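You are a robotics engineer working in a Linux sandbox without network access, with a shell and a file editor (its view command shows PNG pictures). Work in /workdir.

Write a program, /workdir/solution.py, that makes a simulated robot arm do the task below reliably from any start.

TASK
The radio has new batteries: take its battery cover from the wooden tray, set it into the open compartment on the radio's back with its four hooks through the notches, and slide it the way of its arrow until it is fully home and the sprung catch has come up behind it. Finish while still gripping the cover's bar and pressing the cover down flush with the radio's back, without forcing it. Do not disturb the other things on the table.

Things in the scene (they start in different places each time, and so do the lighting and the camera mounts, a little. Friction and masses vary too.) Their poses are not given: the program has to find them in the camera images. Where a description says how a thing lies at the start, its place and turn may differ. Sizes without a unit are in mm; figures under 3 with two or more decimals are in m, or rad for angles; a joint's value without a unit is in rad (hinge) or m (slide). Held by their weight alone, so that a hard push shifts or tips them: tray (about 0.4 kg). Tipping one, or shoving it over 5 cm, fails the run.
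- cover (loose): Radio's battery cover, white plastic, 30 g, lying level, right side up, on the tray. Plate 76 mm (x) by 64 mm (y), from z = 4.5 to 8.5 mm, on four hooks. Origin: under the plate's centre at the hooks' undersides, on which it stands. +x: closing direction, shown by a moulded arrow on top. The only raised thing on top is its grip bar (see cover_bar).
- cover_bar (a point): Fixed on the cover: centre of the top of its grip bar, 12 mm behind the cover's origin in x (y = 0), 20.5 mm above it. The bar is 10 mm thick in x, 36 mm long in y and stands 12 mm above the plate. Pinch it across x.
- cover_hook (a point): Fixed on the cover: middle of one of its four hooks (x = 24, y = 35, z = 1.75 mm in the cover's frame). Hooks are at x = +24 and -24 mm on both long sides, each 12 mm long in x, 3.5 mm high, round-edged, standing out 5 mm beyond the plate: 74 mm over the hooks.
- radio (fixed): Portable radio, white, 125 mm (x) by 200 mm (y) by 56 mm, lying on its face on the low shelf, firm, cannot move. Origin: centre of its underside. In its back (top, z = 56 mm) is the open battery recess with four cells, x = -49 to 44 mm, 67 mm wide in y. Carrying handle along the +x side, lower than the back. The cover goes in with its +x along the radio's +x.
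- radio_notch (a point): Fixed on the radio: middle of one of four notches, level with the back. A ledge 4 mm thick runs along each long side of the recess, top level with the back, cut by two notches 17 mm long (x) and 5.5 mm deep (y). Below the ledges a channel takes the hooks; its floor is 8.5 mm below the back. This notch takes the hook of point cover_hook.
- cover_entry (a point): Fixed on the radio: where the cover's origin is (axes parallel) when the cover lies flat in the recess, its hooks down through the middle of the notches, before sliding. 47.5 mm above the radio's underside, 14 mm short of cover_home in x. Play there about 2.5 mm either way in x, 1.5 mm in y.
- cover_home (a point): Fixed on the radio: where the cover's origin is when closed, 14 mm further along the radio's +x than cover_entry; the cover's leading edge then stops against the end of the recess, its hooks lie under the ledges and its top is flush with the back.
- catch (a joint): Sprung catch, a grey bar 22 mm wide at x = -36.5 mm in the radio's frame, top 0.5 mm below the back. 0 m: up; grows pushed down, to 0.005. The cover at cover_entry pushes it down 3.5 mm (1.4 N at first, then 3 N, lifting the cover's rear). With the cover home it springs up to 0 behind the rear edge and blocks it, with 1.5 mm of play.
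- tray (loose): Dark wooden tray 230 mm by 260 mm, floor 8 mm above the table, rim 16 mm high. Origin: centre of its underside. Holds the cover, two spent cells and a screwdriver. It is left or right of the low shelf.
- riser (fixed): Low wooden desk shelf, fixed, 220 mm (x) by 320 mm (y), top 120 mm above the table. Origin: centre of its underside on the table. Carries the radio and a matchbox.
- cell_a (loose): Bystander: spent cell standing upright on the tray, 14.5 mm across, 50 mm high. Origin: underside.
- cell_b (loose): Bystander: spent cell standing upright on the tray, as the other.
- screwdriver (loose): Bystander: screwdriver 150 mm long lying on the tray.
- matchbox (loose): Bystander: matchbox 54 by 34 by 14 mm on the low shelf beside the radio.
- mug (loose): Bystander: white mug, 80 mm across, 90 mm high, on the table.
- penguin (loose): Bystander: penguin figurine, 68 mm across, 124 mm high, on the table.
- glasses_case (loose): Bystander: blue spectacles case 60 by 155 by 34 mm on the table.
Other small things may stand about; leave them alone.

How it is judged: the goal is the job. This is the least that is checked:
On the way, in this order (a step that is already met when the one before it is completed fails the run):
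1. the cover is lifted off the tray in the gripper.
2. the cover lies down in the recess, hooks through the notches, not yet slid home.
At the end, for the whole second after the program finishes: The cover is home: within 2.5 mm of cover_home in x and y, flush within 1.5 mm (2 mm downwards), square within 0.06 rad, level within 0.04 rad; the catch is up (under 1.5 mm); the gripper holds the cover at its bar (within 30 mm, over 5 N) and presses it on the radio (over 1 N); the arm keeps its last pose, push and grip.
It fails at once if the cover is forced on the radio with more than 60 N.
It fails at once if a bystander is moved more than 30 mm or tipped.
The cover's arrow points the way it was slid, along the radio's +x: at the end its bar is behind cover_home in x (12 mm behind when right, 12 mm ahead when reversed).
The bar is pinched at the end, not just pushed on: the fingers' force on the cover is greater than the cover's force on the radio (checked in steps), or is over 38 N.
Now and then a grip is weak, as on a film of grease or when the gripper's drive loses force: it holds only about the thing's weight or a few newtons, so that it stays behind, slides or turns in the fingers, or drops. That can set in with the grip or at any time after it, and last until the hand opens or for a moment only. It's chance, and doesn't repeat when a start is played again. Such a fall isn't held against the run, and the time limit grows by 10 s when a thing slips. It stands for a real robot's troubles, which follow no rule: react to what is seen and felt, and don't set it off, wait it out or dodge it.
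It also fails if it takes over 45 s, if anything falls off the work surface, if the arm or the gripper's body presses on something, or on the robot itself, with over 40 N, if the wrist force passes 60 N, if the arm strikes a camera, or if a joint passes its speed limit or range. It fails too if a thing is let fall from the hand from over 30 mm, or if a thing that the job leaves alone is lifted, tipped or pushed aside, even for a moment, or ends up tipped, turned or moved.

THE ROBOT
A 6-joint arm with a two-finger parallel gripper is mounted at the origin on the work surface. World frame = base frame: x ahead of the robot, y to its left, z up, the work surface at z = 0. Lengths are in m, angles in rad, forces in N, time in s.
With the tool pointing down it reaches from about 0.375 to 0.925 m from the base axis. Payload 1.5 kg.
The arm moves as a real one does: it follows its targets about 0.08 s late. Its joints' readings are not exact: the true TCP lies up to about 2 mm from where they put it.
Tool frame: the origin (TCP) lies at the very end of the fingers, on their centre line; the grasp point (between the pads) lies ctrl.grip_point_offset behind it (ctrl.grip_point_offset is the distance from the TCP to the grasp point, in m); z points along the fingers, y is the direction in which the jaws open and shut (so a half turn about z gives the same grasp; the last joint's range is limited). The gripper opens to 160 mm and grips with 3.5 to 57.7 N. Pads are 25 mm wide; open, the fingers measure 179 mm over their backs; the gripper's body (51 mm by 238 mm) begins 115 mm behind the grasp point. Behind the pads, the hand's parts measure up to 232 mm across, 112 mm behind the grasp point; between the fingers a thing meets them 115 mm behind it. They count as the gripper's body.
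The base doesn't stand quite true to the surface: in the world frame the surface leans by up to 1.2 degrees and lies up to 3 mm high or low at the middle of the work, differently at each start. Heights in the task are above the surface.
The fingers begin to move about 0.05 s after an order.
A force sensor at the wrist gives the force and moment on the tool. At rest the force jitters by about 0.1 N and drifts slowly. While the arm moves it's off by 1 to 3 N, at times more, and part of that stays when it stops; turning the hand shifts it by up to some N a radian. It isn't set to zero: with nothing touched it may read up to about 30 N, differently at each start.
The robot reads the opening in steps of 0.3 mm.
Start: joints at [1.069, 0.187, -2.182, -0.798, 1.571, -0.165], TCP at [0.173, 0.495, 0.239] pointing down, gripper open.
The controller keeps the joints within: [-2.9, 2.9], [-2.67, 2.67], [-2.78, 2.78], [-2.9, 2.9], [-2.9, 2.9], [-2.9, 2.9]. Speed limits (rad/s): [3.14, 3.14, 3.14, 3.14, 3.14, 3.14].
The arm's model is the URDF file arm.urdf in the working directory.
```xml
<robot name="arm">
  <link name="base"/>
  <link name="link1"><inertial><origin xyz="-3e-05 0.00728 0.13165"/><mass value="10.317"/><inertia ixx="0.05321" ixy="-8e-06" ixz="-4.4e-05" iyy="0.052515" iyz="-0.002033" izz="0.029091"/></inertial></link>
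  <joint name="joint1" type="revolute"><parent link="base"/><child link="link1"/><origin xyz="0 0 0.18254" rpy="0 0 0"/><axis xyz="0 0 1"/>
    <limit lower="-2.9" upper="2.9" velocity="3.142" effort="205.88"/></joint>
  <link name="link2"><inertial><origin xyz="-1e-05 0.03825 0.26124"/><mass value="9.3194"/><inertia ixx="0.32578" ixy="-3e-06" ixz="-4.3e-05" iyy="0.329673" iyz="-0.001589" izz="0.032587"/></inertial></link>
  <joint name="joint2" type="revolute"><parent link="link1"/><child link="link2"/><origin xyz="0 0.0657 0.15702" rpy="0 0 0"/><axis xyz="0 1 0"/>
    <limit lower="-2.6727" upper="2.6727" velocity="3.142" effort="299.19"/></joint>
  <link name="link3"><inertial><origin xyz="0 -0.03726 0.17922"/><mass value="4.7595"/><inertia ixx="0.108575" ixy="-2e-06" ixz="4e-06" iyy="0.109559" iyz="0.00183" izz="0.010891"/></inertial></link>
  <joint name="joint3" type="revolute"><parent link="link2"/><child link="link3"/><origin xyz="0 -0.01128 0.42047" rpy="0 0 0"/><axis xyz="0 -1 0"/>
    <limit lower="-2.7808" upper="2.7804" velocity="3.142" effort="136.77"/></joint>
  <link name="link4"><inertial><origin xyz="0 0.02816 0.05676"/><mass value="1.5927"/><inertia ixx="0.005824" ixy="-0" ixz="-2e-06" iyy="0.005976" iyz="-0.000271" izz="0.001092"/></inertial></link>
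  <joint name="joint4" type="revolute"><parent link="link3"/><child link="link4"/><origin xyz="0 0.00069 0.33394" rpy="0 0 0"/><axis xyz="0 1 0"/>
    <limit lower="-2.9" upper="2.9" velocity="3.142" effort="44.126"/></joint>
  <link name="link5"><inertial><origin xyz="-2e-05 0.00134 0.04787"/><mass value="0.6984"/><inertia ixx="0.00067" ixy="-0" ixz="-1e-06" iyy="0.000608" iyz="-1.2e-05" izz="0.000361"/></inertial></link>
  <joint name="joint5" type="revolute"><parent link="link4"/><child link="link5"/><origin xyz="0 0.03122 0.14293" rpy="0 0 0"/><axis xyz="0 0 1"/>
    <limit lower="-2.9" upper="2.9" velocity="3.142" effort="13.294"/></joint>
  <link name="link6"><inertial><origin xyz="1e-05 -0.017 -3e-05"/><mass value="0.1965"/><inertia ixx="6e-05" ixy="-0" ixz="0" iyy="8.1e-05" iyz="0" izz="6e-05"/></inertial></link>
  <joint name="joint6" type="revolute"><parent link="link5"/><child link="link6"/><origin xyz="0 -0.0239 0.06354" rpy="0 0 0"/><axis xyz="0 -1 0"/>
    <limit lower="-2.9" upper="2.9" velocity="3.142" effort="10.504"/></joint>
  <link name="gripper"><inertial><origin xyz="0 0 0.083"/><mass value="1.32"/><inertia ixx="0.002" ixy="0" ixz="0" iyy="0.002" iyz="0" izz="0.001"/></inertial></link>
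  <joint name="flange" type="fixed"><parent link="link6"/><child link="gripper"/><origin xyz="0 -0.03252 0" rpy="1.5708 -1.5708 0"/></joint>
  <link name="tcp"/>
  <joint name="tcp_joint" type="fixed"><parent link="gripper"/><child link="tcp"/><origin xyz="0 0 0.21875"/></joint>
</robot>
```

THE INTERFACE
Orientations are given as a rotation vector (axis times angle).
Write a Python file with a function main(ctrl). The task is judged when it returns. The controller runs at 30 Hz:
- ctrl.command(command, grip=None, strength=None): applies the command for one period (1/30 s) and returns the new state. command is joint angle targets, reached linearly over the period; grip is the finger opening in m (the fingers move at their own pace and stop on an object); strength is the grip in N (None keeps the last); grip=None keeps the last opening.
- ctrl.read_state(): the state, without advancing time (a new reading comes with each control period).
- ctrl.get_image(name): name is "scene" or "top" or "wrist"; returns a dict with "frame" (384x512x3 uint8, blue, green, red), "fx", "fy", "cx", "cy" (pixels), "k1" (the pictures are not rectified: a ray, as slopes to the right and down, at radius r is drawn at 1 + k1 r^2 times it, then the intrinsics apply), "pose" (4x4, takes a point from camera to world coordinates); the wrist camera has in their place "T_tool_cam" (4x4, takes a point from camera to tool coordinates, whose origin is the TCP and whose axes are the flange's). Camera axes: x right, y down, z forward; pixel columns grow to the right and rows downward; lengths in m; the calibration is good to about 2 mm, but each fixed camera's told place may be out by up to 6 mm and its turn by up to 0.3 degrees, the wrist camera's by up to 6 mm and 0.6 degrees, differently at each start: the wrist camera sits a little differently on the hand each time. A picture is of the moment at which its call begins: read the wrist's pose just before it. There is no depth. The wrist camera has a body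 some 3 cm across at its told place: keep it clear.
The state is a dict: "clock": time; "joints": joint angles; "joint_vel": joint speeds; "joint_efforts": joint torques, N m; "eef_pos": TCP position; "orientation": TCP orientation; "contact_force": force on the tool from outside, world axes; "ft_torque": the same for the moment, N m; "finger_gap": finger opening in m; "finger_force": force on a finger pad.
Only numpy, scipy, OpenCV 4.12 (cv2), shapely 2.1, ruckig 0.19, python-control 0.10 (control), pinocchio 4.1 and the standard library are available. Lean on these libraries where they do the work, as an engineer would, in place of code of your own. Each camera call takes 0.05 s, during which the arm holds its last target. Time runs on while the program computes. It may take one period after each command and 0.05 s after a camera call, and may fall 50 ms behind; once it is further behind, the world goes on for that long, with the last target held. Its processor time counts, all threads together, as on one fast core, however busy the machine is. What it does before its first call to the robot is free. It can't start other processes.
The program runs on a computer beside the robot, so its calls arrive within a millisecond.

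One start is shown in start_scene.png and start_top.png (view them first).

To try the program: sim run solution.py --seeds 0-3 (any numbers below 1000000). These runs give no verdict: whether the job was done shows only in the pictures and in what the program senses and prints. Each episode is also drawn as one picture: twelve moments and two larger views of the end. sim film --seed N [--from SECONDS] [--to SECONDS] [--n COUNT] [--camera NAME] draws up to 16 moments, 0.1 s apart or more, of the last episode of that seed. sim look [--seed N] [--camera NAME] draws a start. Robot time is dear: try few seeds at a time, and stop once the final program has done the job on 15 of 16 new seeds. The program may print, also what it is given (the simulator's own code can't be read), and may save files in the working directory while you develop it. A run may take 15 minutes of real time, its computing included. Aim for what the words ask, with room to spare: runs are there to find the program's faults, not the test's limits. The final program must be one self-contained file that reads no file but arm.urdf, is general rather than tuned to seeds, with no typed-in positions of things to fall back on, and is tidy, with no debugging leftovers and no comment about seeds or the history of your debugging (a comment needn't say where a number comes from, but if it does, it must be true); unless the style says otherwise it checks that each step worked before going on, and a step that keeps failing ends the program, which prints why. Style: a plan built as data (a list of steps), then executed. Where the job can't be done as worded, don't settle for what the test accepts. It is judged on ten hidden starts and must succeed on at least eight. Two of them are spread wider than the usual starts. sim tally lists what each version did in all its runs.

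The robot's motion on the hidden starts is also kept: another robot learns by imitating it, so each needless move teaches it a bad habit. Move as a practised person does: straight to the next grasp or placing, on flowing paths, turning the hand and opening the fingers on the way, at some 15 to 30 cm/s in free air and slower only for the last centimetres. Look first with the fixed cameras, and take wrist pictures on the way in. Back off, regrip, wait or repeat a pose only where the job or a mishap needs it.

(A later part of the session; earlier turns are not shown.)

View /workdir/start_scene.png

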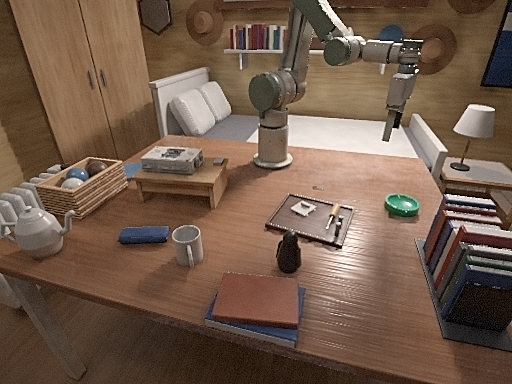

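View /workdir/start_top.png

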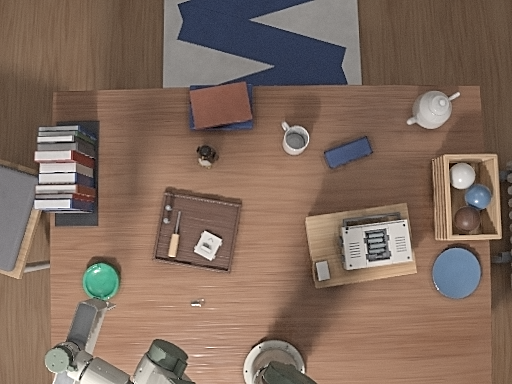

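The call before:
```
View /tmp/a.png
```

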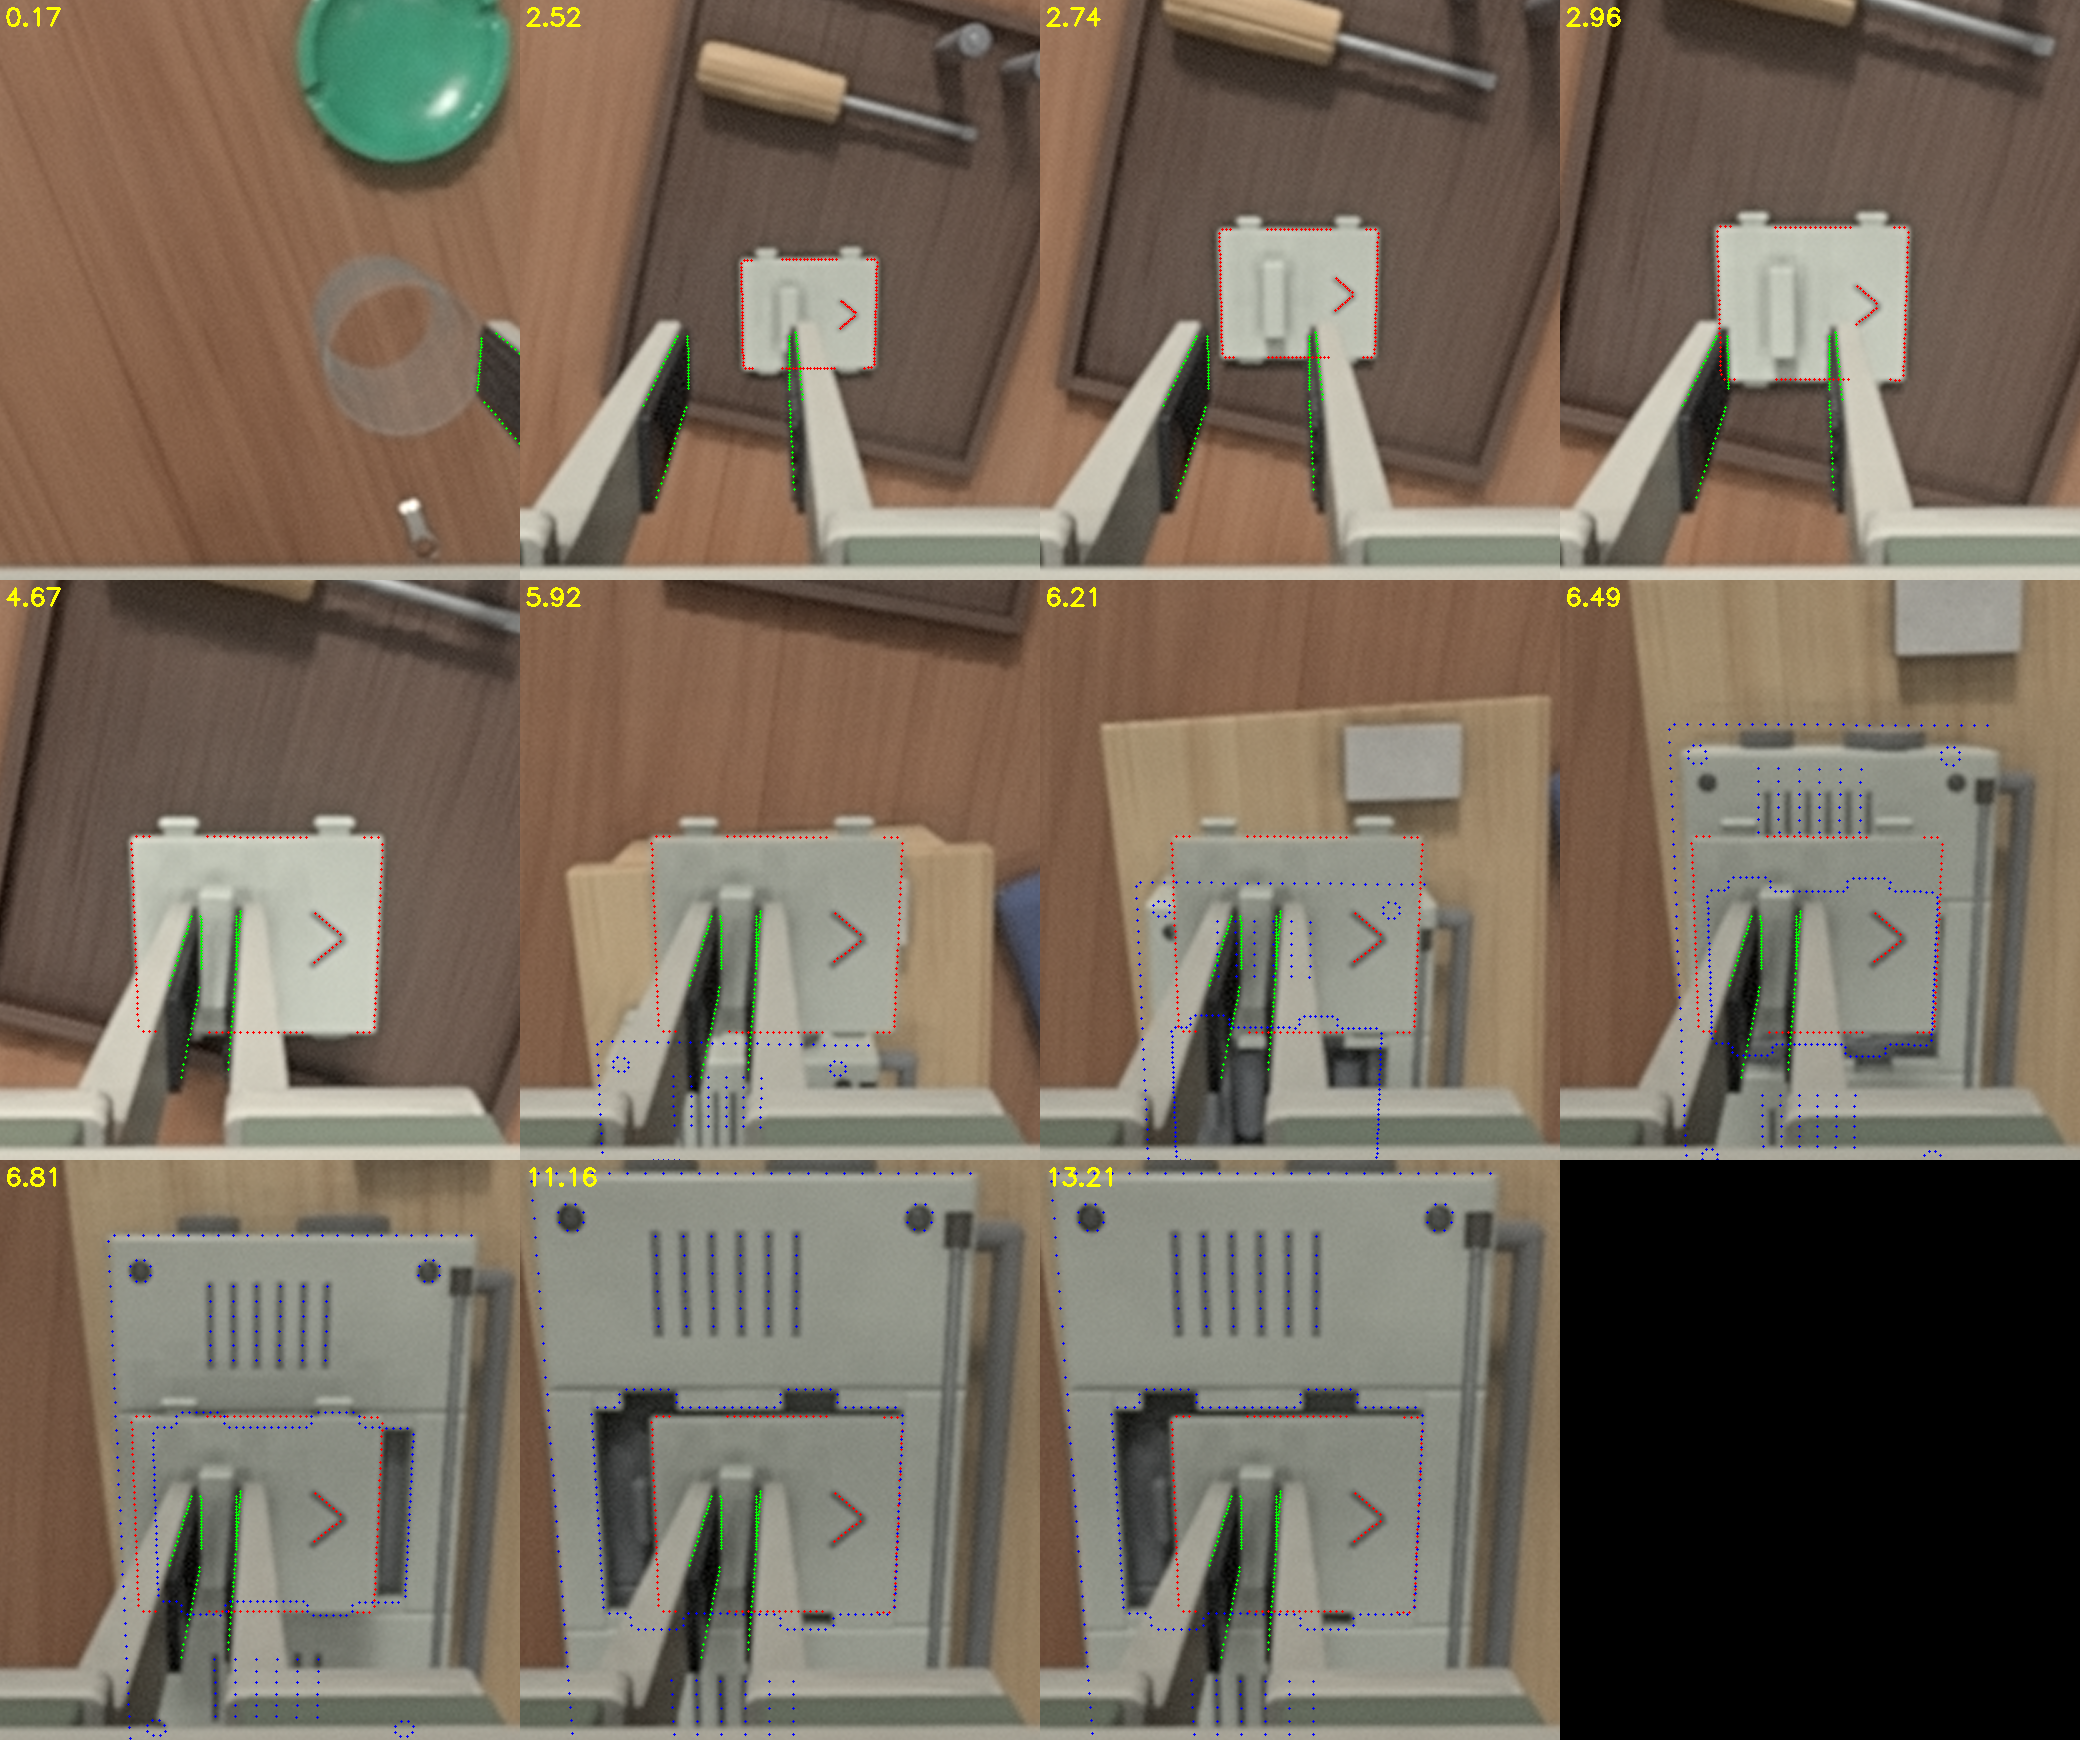

